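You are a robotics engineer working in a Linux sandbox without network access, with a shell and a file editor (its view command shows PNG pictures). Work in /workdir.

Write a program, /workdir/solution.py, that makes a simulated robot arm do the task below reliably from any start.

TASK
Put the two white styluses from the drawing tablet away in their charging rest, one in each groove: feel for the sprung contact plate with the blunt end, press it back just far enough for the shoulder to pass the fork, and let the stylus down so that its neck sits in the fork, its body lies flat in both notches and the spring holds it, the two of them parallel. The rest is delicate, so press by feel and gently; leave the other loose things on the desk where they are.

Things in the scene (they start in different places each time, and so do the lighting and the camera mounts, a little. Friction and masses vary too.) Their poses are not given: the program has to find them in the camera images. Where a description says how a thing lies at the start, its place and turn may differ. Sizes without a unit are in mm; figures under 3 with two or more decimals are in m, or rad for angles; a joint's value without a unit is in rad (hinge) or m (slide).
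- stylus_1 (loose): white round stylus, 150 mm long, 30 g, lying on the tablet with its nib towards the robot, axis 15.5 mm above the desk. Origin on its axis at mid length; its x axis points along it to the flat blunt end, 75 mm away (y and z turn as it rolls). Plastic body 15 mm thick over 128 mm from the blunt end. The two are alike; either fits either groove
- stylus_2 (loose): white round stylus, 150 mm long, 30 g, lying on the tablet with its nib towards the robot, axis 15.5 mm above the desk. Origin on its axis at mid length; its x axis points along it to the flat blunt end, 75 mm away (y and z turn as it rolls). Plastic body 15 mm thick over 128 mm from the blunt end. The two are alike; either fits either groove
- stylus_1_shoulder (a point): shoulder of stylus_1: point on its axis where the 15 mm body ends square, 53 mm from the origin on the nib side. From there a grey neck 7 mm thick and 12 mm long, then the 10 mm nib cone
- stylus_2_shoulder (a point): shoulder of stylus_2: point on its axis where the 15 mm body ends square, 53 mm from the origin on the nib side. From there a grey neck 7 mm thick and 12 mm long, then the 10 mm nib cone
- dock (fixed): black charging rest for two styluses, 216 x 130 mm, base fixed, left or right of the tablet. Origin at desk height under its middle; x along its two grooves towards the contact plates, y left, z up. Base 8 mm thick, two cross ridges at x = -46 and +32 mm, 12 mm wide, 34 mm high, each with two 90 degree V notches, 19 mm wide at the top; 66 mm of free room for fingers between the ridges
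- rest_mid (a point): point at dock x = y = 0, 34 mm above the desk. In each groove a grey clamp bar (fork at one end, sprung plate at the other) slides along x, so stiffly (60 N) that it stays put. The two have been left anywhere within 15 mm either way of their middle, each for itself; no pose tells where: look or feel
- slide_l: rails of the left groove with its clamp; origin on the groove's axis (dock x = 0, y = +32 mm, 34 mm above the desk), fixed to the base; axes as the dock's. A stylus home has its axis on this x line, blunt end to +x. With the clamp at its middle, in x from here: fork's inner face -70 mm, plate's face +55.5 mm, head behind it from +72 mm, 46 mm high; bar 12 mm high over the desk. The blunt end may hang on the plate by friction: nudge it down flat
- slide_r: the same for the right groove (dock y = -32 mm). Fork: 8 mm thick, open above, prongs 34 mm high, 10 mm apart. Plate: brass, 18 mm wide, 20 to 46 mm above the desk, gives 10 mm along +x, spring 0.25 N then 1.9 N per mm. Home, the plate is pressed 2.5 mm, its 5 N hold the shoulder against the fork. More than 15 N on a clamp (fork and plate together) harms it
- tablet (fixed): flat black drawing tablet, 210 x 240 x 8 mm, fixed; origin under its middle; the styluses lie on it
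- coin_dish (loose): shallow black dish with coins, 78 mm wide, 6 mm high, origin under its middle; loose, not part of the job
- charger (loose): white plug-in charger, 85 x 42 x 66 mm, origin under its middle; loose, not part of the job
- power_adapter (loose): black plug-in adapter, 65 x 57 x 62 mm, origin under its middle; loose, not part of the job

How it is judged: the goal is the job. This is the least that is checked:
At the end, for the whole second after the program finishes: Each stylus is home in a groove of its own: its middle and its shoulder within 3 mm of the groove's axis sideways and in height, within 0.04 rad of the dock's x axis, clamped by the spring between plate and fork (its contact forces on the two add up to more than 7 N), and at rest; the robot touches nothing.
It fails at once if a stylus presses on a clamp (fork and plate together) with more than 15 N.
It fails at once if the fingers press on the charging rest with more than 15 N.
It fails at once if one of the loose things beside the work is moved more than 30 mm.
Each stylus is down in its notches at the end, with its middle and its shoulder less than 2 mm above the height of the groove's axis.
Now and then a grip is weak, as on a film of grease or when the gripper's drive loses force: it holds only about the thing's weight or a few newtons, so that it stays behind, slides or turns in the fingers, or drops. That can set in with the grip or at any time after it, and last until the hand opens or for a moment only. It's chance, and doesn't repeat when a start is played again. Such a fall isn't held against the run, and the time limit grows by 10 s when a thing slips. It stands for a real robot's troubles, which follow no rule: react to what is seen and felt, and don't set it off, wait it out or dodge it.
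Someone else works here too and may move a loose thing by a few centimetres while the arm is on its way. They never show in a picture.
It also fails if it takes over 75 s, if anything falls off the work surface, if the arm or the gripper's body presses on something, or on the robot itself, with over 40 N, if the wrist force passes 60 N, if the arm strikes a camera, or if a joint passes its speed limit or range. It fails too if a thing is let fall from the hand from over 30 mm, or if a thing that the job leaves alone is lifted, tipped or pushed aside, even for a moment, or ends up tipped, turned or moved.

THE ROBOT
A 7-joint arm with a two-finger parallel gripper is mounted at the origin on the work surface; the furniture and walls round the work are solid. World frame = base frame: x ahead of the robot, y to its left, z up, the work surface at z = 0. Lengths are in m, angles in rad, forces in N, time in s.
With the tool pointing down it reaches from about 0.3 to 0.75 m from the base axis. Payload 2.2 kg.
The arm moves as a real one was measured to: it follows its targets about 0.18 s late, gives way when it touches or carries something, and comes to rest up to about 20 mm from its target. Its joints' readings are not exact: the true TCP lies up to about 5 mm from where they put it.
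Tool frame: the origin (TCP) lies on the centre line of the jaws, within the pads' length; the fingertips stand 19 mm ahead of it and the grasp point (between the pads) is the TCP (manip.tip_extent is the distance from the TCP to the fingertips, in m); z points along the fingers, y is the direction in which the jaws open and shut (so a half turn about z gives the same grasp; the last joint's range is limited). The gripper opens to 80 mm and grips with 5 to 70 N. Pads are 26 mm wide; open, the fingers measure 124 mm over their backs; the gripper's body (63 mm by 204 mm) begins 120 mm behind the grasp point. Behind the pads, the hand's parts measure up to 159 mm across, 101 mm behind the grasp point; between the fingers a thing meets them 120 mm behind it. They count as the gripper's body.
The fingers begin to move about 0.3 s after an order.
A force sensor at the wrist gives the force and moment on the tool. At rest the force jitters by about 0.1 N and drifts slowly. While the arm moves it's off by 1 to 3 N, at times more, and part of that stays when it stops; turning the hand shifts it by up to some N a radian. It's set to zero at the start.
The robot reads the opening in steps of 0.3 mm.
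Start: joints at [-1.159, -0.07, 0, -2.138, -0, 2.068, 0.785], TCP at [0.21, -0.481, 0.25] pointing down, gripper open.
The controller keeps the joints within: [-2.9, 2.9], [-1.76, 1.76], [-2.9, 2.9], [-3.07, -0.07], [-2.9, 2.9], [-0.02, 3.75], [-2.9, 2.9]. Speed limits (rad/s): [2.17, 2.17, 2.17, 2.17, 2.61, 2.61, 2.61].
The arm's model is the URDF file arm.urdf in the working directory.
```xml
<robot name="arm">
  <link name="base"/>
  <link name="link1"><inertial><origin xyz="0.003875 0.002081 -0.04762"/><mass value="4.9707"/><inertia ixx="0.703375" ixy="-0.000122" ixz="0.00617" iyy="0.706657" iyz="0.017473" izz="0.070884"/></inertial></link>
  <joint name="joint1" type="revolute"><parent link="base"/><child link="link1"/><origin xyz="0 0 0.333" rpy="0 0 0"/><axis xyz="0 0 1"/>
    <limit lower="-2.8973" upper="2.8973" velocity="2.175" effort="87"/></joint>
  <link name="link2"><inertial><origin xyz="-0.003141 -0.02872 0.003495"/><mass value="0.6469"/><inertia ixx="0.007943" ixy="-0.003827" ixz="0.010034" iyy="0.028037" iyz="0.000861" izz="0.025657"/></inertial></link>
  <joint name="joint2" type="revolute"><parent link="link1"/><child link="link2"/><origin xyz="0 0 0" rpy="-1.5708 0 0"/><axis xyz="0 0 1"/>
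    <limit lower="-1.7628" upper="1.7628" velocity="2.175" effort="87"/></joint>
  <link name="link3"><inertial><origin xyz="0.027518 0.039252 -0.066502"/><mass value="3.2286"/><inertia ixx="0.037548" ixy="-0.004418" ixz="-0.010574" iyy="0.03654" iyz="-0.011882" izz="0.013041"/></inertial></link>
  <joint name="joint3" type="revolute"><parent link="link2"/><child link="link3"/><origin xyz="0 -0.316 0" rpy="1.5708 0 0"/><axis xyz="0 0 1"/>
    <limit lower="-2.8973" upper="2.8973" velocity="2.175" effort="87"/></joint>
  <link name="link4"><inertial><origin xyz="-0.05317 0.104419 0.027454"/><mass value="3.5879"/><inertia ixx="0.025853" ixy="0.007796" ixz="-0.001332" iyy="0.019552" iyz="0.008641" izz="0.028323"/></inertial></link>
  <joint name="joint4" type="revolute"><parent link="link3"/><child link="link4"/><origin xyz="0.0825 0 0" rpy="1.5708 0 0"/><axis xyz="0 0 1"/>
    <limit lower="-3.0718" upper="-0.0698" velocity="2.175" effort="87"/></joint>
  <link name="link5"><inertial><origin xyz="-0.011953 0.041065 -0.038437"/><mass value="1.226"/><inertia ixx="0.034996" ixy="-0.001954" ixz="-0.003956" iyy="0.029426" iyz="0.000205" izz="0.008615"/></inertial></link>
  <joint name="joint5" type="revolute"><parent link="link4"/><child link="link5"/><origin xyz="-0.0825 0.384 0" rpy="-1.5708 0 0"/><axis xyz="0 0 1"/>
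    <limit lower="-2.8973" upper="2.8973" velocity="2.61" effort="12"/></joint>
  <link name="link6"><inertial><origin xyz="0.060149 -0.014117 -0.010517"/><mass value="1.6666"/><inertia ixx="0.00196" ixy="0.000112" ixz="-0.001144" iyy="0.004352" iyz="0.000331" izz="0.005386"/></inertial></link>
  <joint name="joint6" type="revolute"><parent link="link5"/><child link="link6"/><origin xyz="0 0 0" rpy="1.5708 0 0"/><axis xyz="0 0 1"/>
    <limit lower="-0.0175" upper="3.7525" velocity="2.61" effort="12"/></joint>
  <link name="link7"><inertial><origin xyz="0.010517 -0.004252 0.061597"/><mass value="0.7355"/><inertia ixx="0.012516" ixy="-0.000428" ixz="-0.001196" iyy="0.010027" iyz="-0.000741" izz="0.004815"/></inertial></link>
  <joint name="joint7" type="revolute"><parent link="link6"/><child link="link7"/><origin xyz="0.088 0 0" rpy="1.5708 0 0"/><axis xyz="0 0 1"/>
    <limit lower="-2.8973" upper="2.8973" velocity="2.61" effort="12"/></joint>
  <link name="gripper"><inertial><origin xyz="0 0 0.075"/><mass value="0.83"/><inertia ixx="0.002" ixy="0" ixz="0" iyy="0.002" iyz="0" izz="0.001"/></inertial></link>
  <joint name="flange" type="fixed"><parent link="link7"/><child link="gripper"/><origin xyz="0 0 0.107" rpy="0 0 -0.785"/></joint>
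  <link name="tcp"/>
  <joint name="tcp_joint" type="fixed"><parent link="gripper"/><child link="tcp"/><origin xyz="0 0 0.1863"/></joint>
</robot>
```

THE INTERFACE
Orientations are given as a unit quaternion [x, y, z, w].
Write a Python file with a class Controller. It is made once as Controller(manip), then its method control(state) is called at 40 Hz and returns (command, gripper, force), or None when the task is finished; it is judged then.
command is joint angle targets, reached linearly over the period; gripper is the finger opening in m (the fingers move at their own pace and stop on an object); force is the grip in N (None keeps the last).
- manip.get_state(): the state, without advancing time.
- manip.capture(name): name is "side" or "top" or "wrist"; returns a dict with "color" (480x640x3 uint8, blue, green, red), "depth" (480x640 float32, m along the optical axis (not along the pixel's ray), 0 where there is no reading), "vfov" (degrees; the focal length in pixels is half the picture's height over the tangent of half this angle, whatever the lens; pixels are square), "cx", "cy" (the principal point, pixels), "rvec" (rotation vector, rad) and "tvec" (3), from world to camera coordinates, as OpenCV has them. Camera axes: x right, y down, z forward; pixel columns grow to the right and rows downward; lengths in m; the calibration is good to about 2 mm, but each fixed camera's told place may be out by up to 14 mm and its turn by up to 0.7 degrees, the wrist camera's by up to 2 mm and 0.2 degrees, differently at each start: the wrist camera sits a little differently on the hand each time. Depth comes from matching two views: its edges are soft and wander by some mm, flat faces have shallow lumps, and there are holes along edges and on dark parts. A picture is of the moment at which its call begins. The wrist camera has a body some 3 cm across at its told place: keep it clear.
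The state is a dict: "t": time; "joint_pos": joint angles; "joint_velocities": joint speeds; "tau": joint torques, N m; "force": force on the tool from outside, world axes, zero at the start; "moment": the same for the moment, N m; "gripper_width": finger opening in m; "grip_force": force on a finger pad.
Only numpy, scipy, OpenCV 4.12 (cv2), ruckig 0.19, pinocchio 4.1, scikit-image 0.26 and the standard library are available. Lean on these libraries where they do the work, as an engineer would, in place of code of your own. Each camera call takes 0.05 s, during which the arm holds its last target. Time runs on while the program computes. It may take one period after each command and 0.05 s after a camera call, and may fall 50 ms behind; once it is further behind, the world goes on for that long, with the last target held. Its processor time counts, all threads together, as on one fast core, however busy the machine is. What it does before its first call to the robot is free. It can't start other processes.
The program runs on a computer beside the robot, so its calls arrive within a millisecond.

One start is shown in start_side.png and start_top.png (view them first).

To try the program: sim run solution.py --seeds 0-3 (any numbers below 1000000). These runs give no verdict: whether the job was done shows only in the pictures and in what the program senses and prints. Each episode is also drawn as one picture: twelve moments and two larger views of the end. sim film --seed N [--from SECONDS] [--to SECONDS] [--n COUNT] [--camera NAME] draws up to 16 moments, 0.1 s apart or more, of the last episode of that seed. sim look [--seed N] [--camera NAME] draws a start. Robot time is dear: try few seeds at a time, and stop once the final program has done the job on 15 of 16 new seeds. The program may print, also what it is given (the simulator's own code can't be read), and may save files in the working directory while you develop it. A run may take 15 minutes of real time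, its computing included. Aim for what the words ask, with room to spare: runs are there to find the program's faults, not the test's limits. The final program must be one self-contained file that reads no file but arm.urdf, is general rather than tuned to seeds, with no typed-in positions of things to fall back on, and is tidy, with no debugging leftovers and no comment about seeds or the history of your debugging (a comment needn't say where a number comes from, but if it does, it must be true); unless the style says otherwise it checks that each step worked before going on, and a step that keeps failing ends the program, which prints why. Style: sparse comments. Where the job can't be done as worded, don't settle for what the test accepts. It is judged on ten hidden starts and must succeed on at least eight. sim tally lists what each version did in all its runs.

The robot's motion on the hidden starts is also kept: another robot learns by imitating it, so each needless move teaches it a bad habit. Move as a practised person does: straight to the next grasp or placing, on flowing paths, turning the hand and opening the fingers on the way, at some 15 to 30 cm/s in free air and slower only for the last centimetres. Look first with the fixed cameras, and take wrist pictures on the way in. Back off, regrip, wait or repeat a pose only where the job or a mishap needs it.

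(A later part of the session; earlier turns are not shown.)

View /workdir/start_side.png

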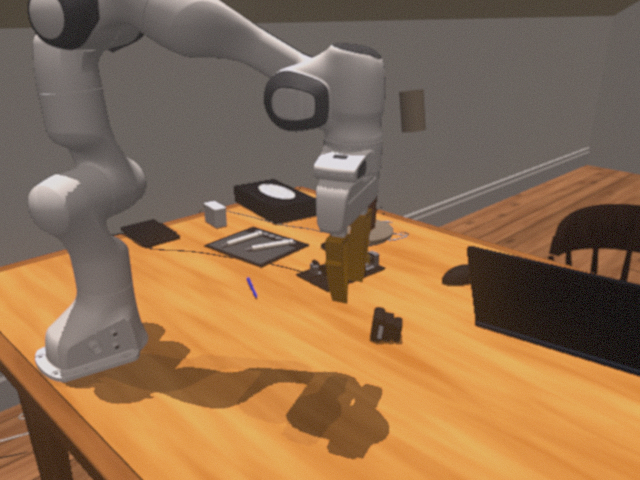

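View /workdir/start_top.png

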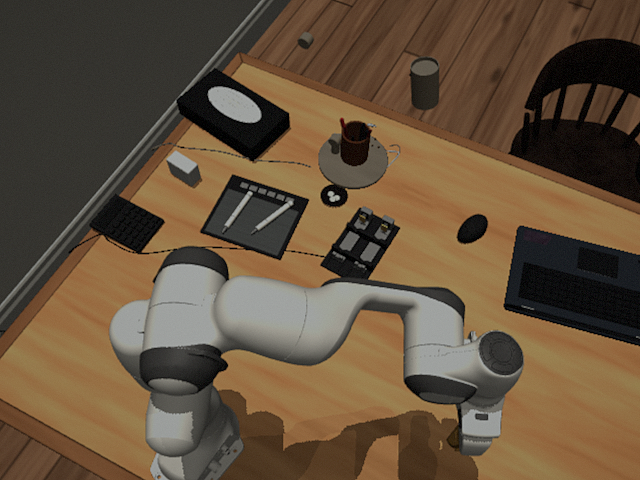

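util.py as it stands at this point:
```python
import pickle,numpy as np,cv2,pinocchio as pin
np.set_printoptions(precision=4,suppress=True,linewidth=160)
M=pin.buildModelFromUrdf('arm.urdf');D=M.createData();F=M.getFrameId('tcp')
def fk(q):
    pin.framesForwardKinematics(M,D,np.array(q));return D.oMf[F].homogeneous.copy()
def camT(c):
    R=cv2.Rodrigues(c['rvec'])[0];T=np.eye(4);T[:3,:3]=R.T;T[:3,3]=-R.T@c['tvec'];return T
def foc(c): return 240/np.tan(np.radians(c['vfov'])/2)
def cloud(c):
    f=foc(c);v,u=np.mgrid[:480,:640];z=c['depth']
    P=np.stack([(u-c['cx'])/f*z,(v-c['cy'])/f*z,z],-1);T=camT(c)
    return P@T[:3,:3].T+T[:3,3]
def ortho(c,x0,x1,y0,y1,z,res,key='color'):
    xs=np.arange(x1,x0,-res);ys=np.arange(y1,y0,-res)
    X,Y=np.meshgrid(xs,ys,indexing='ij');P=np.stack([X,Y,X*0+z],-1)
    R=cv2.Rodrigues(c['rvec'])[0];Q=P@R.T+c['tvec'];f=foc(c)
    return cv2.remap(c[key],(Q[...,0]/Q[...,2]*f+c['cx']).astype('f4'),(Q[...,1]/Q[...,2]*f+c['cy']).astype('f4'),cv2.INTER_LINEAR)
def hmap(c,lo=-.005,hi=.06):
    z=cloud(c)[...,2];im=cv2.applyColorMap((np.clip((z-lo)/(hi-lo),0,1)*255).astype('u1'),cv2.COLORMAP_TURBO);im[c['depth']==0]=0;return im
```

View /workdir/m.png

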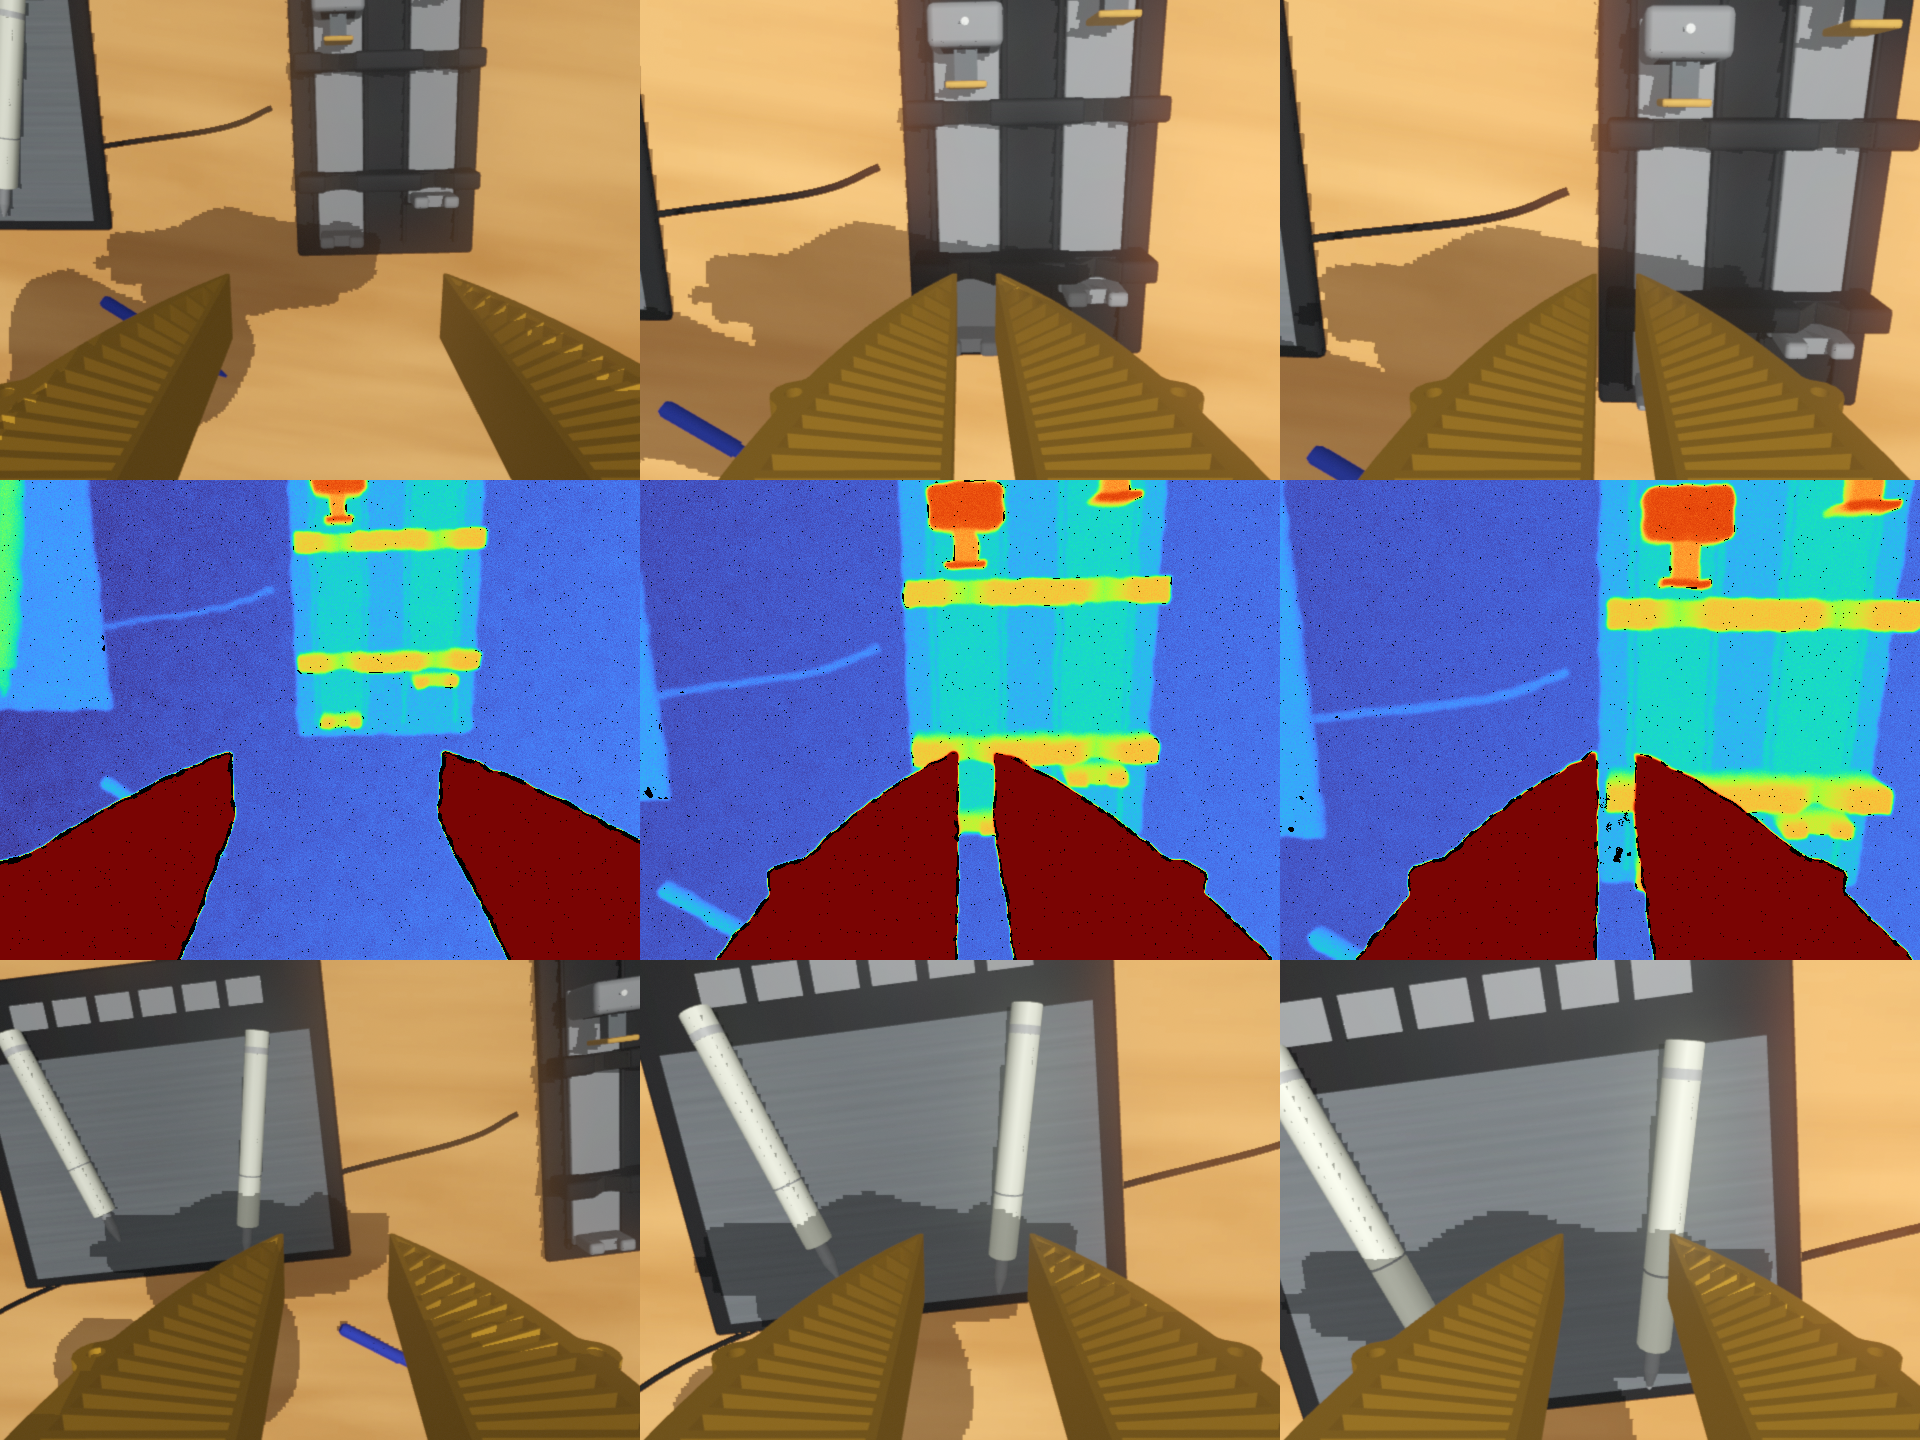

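```bash
cd /workdir; cat > plot.py <<'E'
import numpy as np,cv2
COL=[(200,0,0),(0,150,0),(0,0,220),(0,150,200),(180,0,180),(150,150,0),(0,0,0)]
def plot(t,panels,fn='m.png',W=1700,H=190):
    ims=[]
    for name,ys in panels:
        ys=np.array(ys,float).reshape(len(t),-1);im=np.full((H,W,3),255,'u1')
        lo,hi=np.nanmin(ys),np.nanmax(ys);hi+=1e-9
        X=lambda v:(70+(v-t[0])/(t[-1]-t[0])*(W-80));Y=lambda v:(H-12-(v-lo)/(hi-lo)*(H-24))
        st=10**np.floor(np.log10((hi-lo)/2.5));st*=1 if (hi-lo)/st<7 else 2 if (hi-lo)/st<14 else 5
        for v in np.arange(np.ceil(lo/st),hi/st)*st:
            cv2.line(im,(70,int(Y(v))),(W,int(Y(v))),(220,)*3);cv2.putText(im,'%.4g'%v,(2,int(Y(v))+4),0,.42,(0,0,0))
        for v in np.arange(np.ceil(t[0]),t[-1]):
            cv2.line(im,(int(X(v)),0),(int(X(v)),H),(220,)*3);cv2.putText(im,'%d'%v,(int(X(v)),H-2),0,.35,(0,0,0))
        for k in range(ys.shape[1]):
            ok=np.isfinite(ys[:,k]);cv2.polylines(im,[np.c_[X(t[ok]),Y(ys[ok,k])].astype('i4')],False,COL[k%7],1,cv2.LINE_AA)
        cv2.putText(im,name,(80,14),0,.5,(0,0,0));im[-1]=0;ims.append(im)
    cv2.imwrite(fn,np.vstack(ims))
E
python -c "
from util import *;from plot import *
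log,pics=pickle.load(open('d/p1.pkl','rb'))
t=np.array([l[0]['t'] for l in log]);q=np.array([l[0]['joint_pos'] for l in log]);v=np.array([l[0]['joint_velocities'] for l in log]);tau=np.array([l[0]['tau'] for l in log]);c=np.array([l[1] for l in log])
g=np.array([pin.computeGeneralizedGravity(M,D,x).copy() for x in q])
e=np.roll(c,1,0)-q;e[0]=0
tk=[]
for x,ee,vv in zip(q,e,v):
  J=pin.computeFrameJacobian(M,D,x,F,pin.LOCAL_WORLD_ALIGNED).copy();J=pin.computeFrameJacobian(M,D,x,M.getFrameId('gripper'),pin.LOCAL_WORLD_ALIGNED)
  tk.append((np.diag([40,30,50,25,35,25,10])+J.T@np.diag([400,400,400,15,15,15])@J)@ee-(np.diag([4,6,5,5,3,2,1])+J.T@np.diag([37,37,37,2,2,2])@J)@vv)
tk=np.array(tk)
plot(t,[('j%d tau-g, model, v*5'%(j+1),np.c_[tau[:,j]-g[:,j],tk[:,j],np.clip(v[:,j]*20,-1,1)]) for j in range(7)])
print(q[95:105]*1000)
"
```

View /workdir/m.png

```text
[[ -258.4616   -65.2006     4.5411 -2225.2499     0.0008  2145.3567   396.6714]
 [ -258.4626   -65.2003     4.5428 -2225.1411    -0.0016  2145.358    396.3997]
 [ -258.4631   -65.1994     4.5422 -2225.0177    -0.0008  2145.3553   396.1726]
 [ -258.4627   -65.2006     4.5436 -2224.9275     0.0008  2145.3563   396.0111]
 [ -258.4638   -65.1983     4.5431 -2224.8415    -0.0003  2145.3568   395.891 ]
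 [ -258.4613   -65.1999     4.5422 -2224.7808    -0.001   2145.3551   395.7803]
 [ -258.4603   -65.2007     4.5428 -2224.7312    -0.0014  2145.3569   395.7078]
 [ -258.4616   -65.201      4.5417 -2224.7042    -0.0013  2145.3573   395.6592]
 [ -258.4617   -65.202      4.5452 -2224.6807    -0.0015  2145.3546   395.6045]
 [ -258.4602   -65.2016     4.5445 -2224.6714    -0.0011  2145.355    395.5727]]
```

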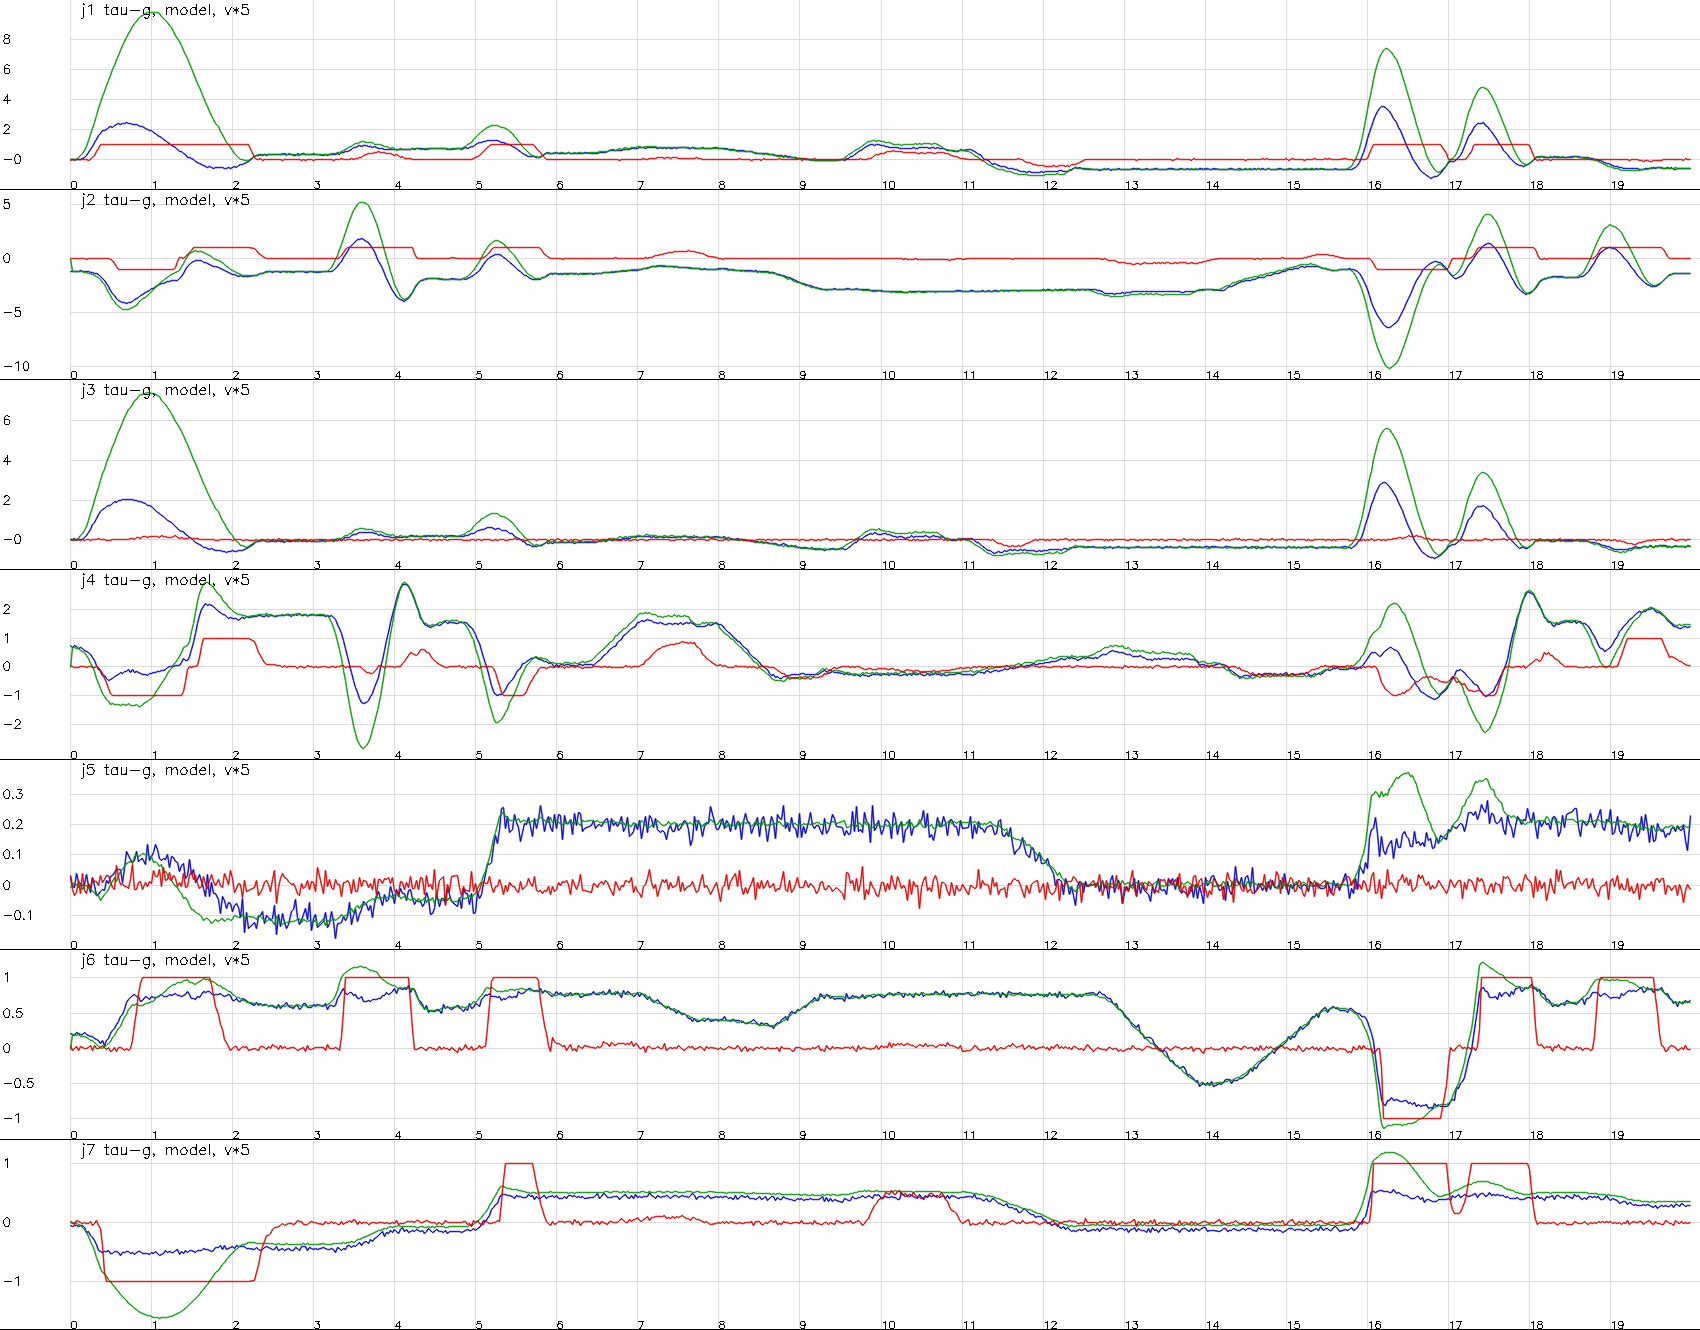

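```bash
cd /workdir; cat > ident.py <<'E'
from util import *;from plot import *
from scipy.optimize import least_squares
from scipy.signal import savgol_filter
import sys
log,pics=pickle.load(open('d/p1.pkl','rb'))
t=np.array([l[0]['t'] for l in log]);q=np.array([l[0]['joint_pos'] for l in log]);v=np.array([l[0]['joint_velocities'] for l in log]);tau=np.array([l[0]['tau'] for l in log]);c=np.array([l[1] for l in log])
g=np.array([pin.computeGeneralizedGravity(M,D,x).copy() for x in q])
cor=np.array([pin.nonLinearEffects(M,D,x,y).copy() for x,y in zip(q,v)])
Js=np.array([pin.computeFrameJacobian(M,D,x,M.getFrameId('gripper'),pin.LOCAL_WORLD_ALIGNED).copy() for x in q])
A=np.einsum('nij,nik->njk',Js[:,:3],Js[:,:3]);B=np.einsum('nij,nik->njk',Js[:,3:],Js[:,3:])
def model(p,G):
    cc=np.stack([np.interp(t-p[0],t+.025,c[:,j]) for j in range(7)],1);e=cc-q
    K=np.diag(p[1:8])+p[8]*A+p[9]*B;Dm=np.diag(p[10:17])+p[17]*A+p[18]*B
    return np.einsum('njk,nk->nj',K,e)-np.einsum('njk,nk->nj',Dm,v)+G+p[19:26]
p0=np.r_[.03,40,30,50,25,35,25,10,400,15,4,6,5,5,3,2,1,37,2,np.zeros(7)]
for G in(g,cor):
  r=least_squares(lambda p:(model(p,G)-tau)[3:].ravel(),p0,loss='soft_l1',f_scale=.05);print(r.x,r.fun.reshape(-1,7).std(0))
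from scipy.interpolate import CubicSpline
a=CubicSpline(t,v)(t,1);a=savgol_filter(a,5,2,axis=0)
res=tau-np.array([pin.rnea(M,D,x,y,z).copy() for x,y,z in zip(q,v,a)])
for j in range(7):
    k=abs(v[:,j])>.005
    if k.sum()<10: continue
    X=np.c_[np.sign(v[k,j]),v[k,j],a[k,j],np.ones(k.sum())];w=np.linalg.lstsq(X,res[k,j],rcond=None)[0];print(j+1,w,(X@w-res[k,j]).std())
plot(t,[('j%d'%(j+1),np.c_[res[:,j],(model(r.x,G)-tau)[:,j],np.clip(v[:,j]*20,-1,1)]) for j in range(7)])
E
python ident.py
```

View /workdir/m.png

```text
[  0.0647  39.1366  29.2658  54.6584  25.7137 954.676   24.8339   9.9823 403.749   15.0707   4.1847   6.6129  -0.5855   5.4598  -0.4239   1.925    0.8739
  36.0033   1.9706  -0.0063   0.0134   0.0022  -0.0548   0.0034  -0.0021  -0.0775] [0.0365 0.0396 0.0349 0.0375 0.0241 0.0268 0.0232]
[   0.0625   38.8154   29.1589   54.6667   26.6638 -165.4294   24.8566   10.2358  399.5484   14.8137    4.2298    6.7838   -5.0006    6.2932   -0.0069
    1.9575    0.9112   35.7055    1.9854   -0.0097    0.0032   -0.0006   -0.0208   -0.0071    0.0073   -0.0786] [0.0662 0.0526 0.0631 0.0768 0.0242 0.0325 0.0237]
1 [ 0.7723  0.3344  0.1305 -0.0037] 0.08894665173832303
2 [ 1.0552  0.2303  0.2731 -1.9595] 0.11425345741681263
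3 [ 0.6146  9.9458 -0.2434  0.2569] 0.0747062640076646
4 [ 0.8986 -0.2685  0.1012  0.7233] 0.12510872832545084
6 [0.7611 0.0185 0.0393 0.0135] 0.02639911604232265
7 [ 0.4526  0.0385  0.0423 -0.0146] 0.02443362353209531
```

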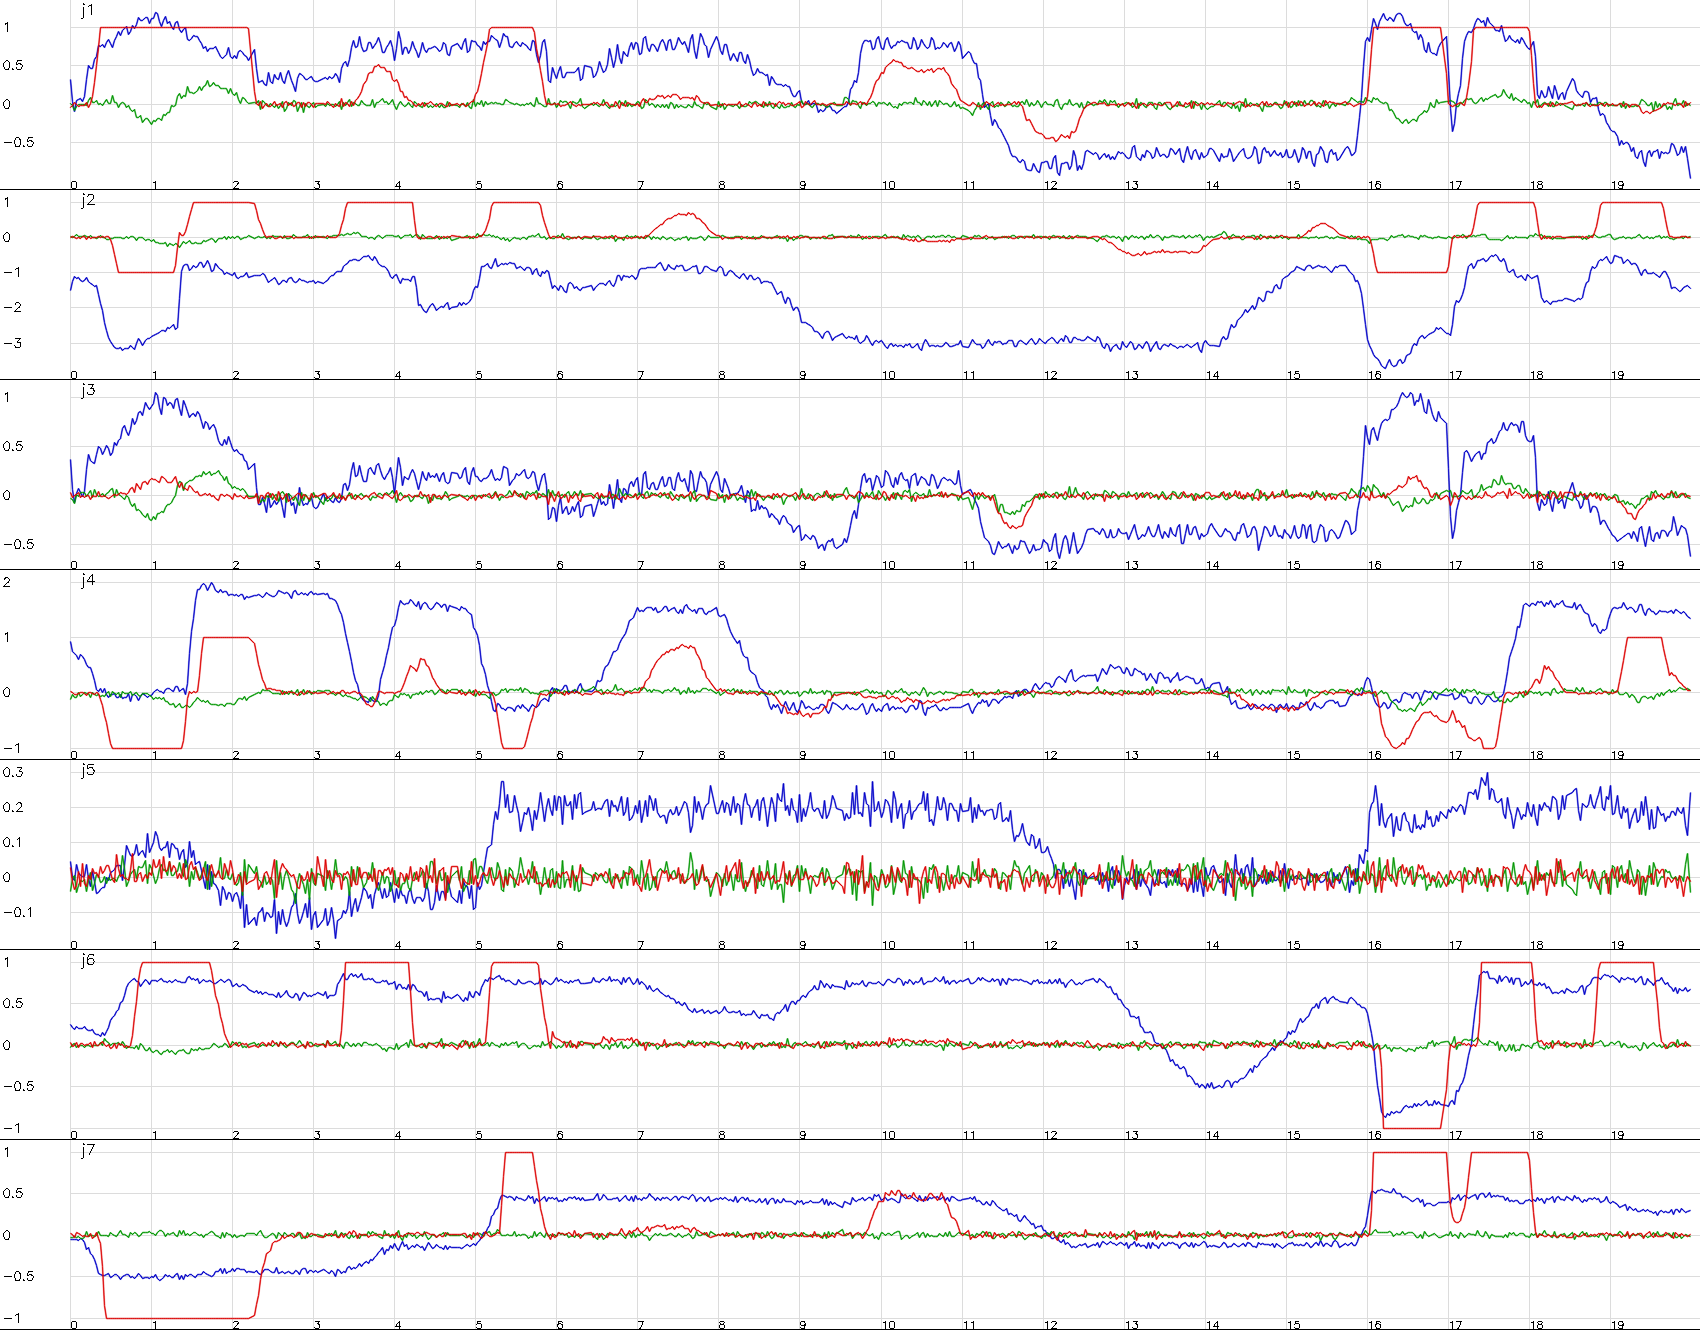

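```bash
cd /workdir; python -c "
from util import *
log,pics=pickle.load(open('d/p1.pkl','rb'))
c=pics[3]
a=cv2.resize(c['color'][:420,280:],None,fx=2.6,fy=2.6,interpolation=cv2.INTER_CUBIC)
a=((a/255.)**.7*255).astype('u1')
b=cv2.resize(hmap(c,0,.055)[:420,280:],None,fx=2.6,fy=2.6,interpolation=cv2.INTER_NEAREST)
cv2.imwrite('m.png',np.hstack([a,b]))
for c in pics:
  P=cloud(c);hsv=cv2.cvtColor(c['color'],cv2.COLOR_BGR2HSV)
  k=(c['depth']>0)&(abs(P[...,2])<.015)&(hsv[...,1]>80)&(hsv[...,2]>100);X=P[k]
  for i in range(3):
    A=np.c_[X[:,:2]-[.53,0],np.ones(len(X))];w=np.linalg.lstsq(A,X[:,2],rcond=None)[0];r=X[:,2]-A@w;X=X[abs(r)<2.5*r.std()]
  print(w,r.std(),pin.log3(fk(c['st']['joint_pos'])[:3,:3]@np.diag([1,-1,-1])))
"
```

View /workdir/m.png

```text
[-0.0026 -0.0114  0.0007] 0.0007599647690563876 [0.0042 0.0139 0.1237]
[-0.0027 -0.0114  0.0007] 0.0007616468369051857 [0.0042 0.0135 0.1356]
[-0.0019 -0.0095  0.0013] 0.0006895385759432209 [0.0053 0.0138 0.146 ]
[-0.0014 -0.0088  0.0017] 0.0006805450577464498 [0.006  0.0174 0.1691]
[-0.0011 -0.0087  0.0018] 0.0006773392656114289 [0.0036 0.0086 0.1685]
[-0.0011 -0.0088  0.0018] 0.0006754077738673188 [0.0066 0.0193 0.1685]
[-0.0012 -0.009   0.0019] 0.0006698683339136994 [0.0065 0.0209 0.1686]
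[-0.0012 -0.0088  0.0018] 0.0006778606257527507 [0.005  0.0204 0.1499]
[-0.0011 -0.0085  0.0018] 0.000680364679632948 [-0.0013 -0.0037  0.1499]
[-0.0012 -0.0086  0.0018] 0.0006848990640109924 [0.003  0.0127 0.1499]
[ 0.0016 -0.0102  0.0028] 0.0007597565692849785 [ 0.0006 -0.0081  0.0269]
[ 0.0032 -0.0081  0.0035] 0.0006776645664831631 [-0.0035  0.0157  0.0192]
[ 0.0028 -0.006   0.0035] 0.0007117094870970135 [-0.0039  0.0147  0.015 ]
```

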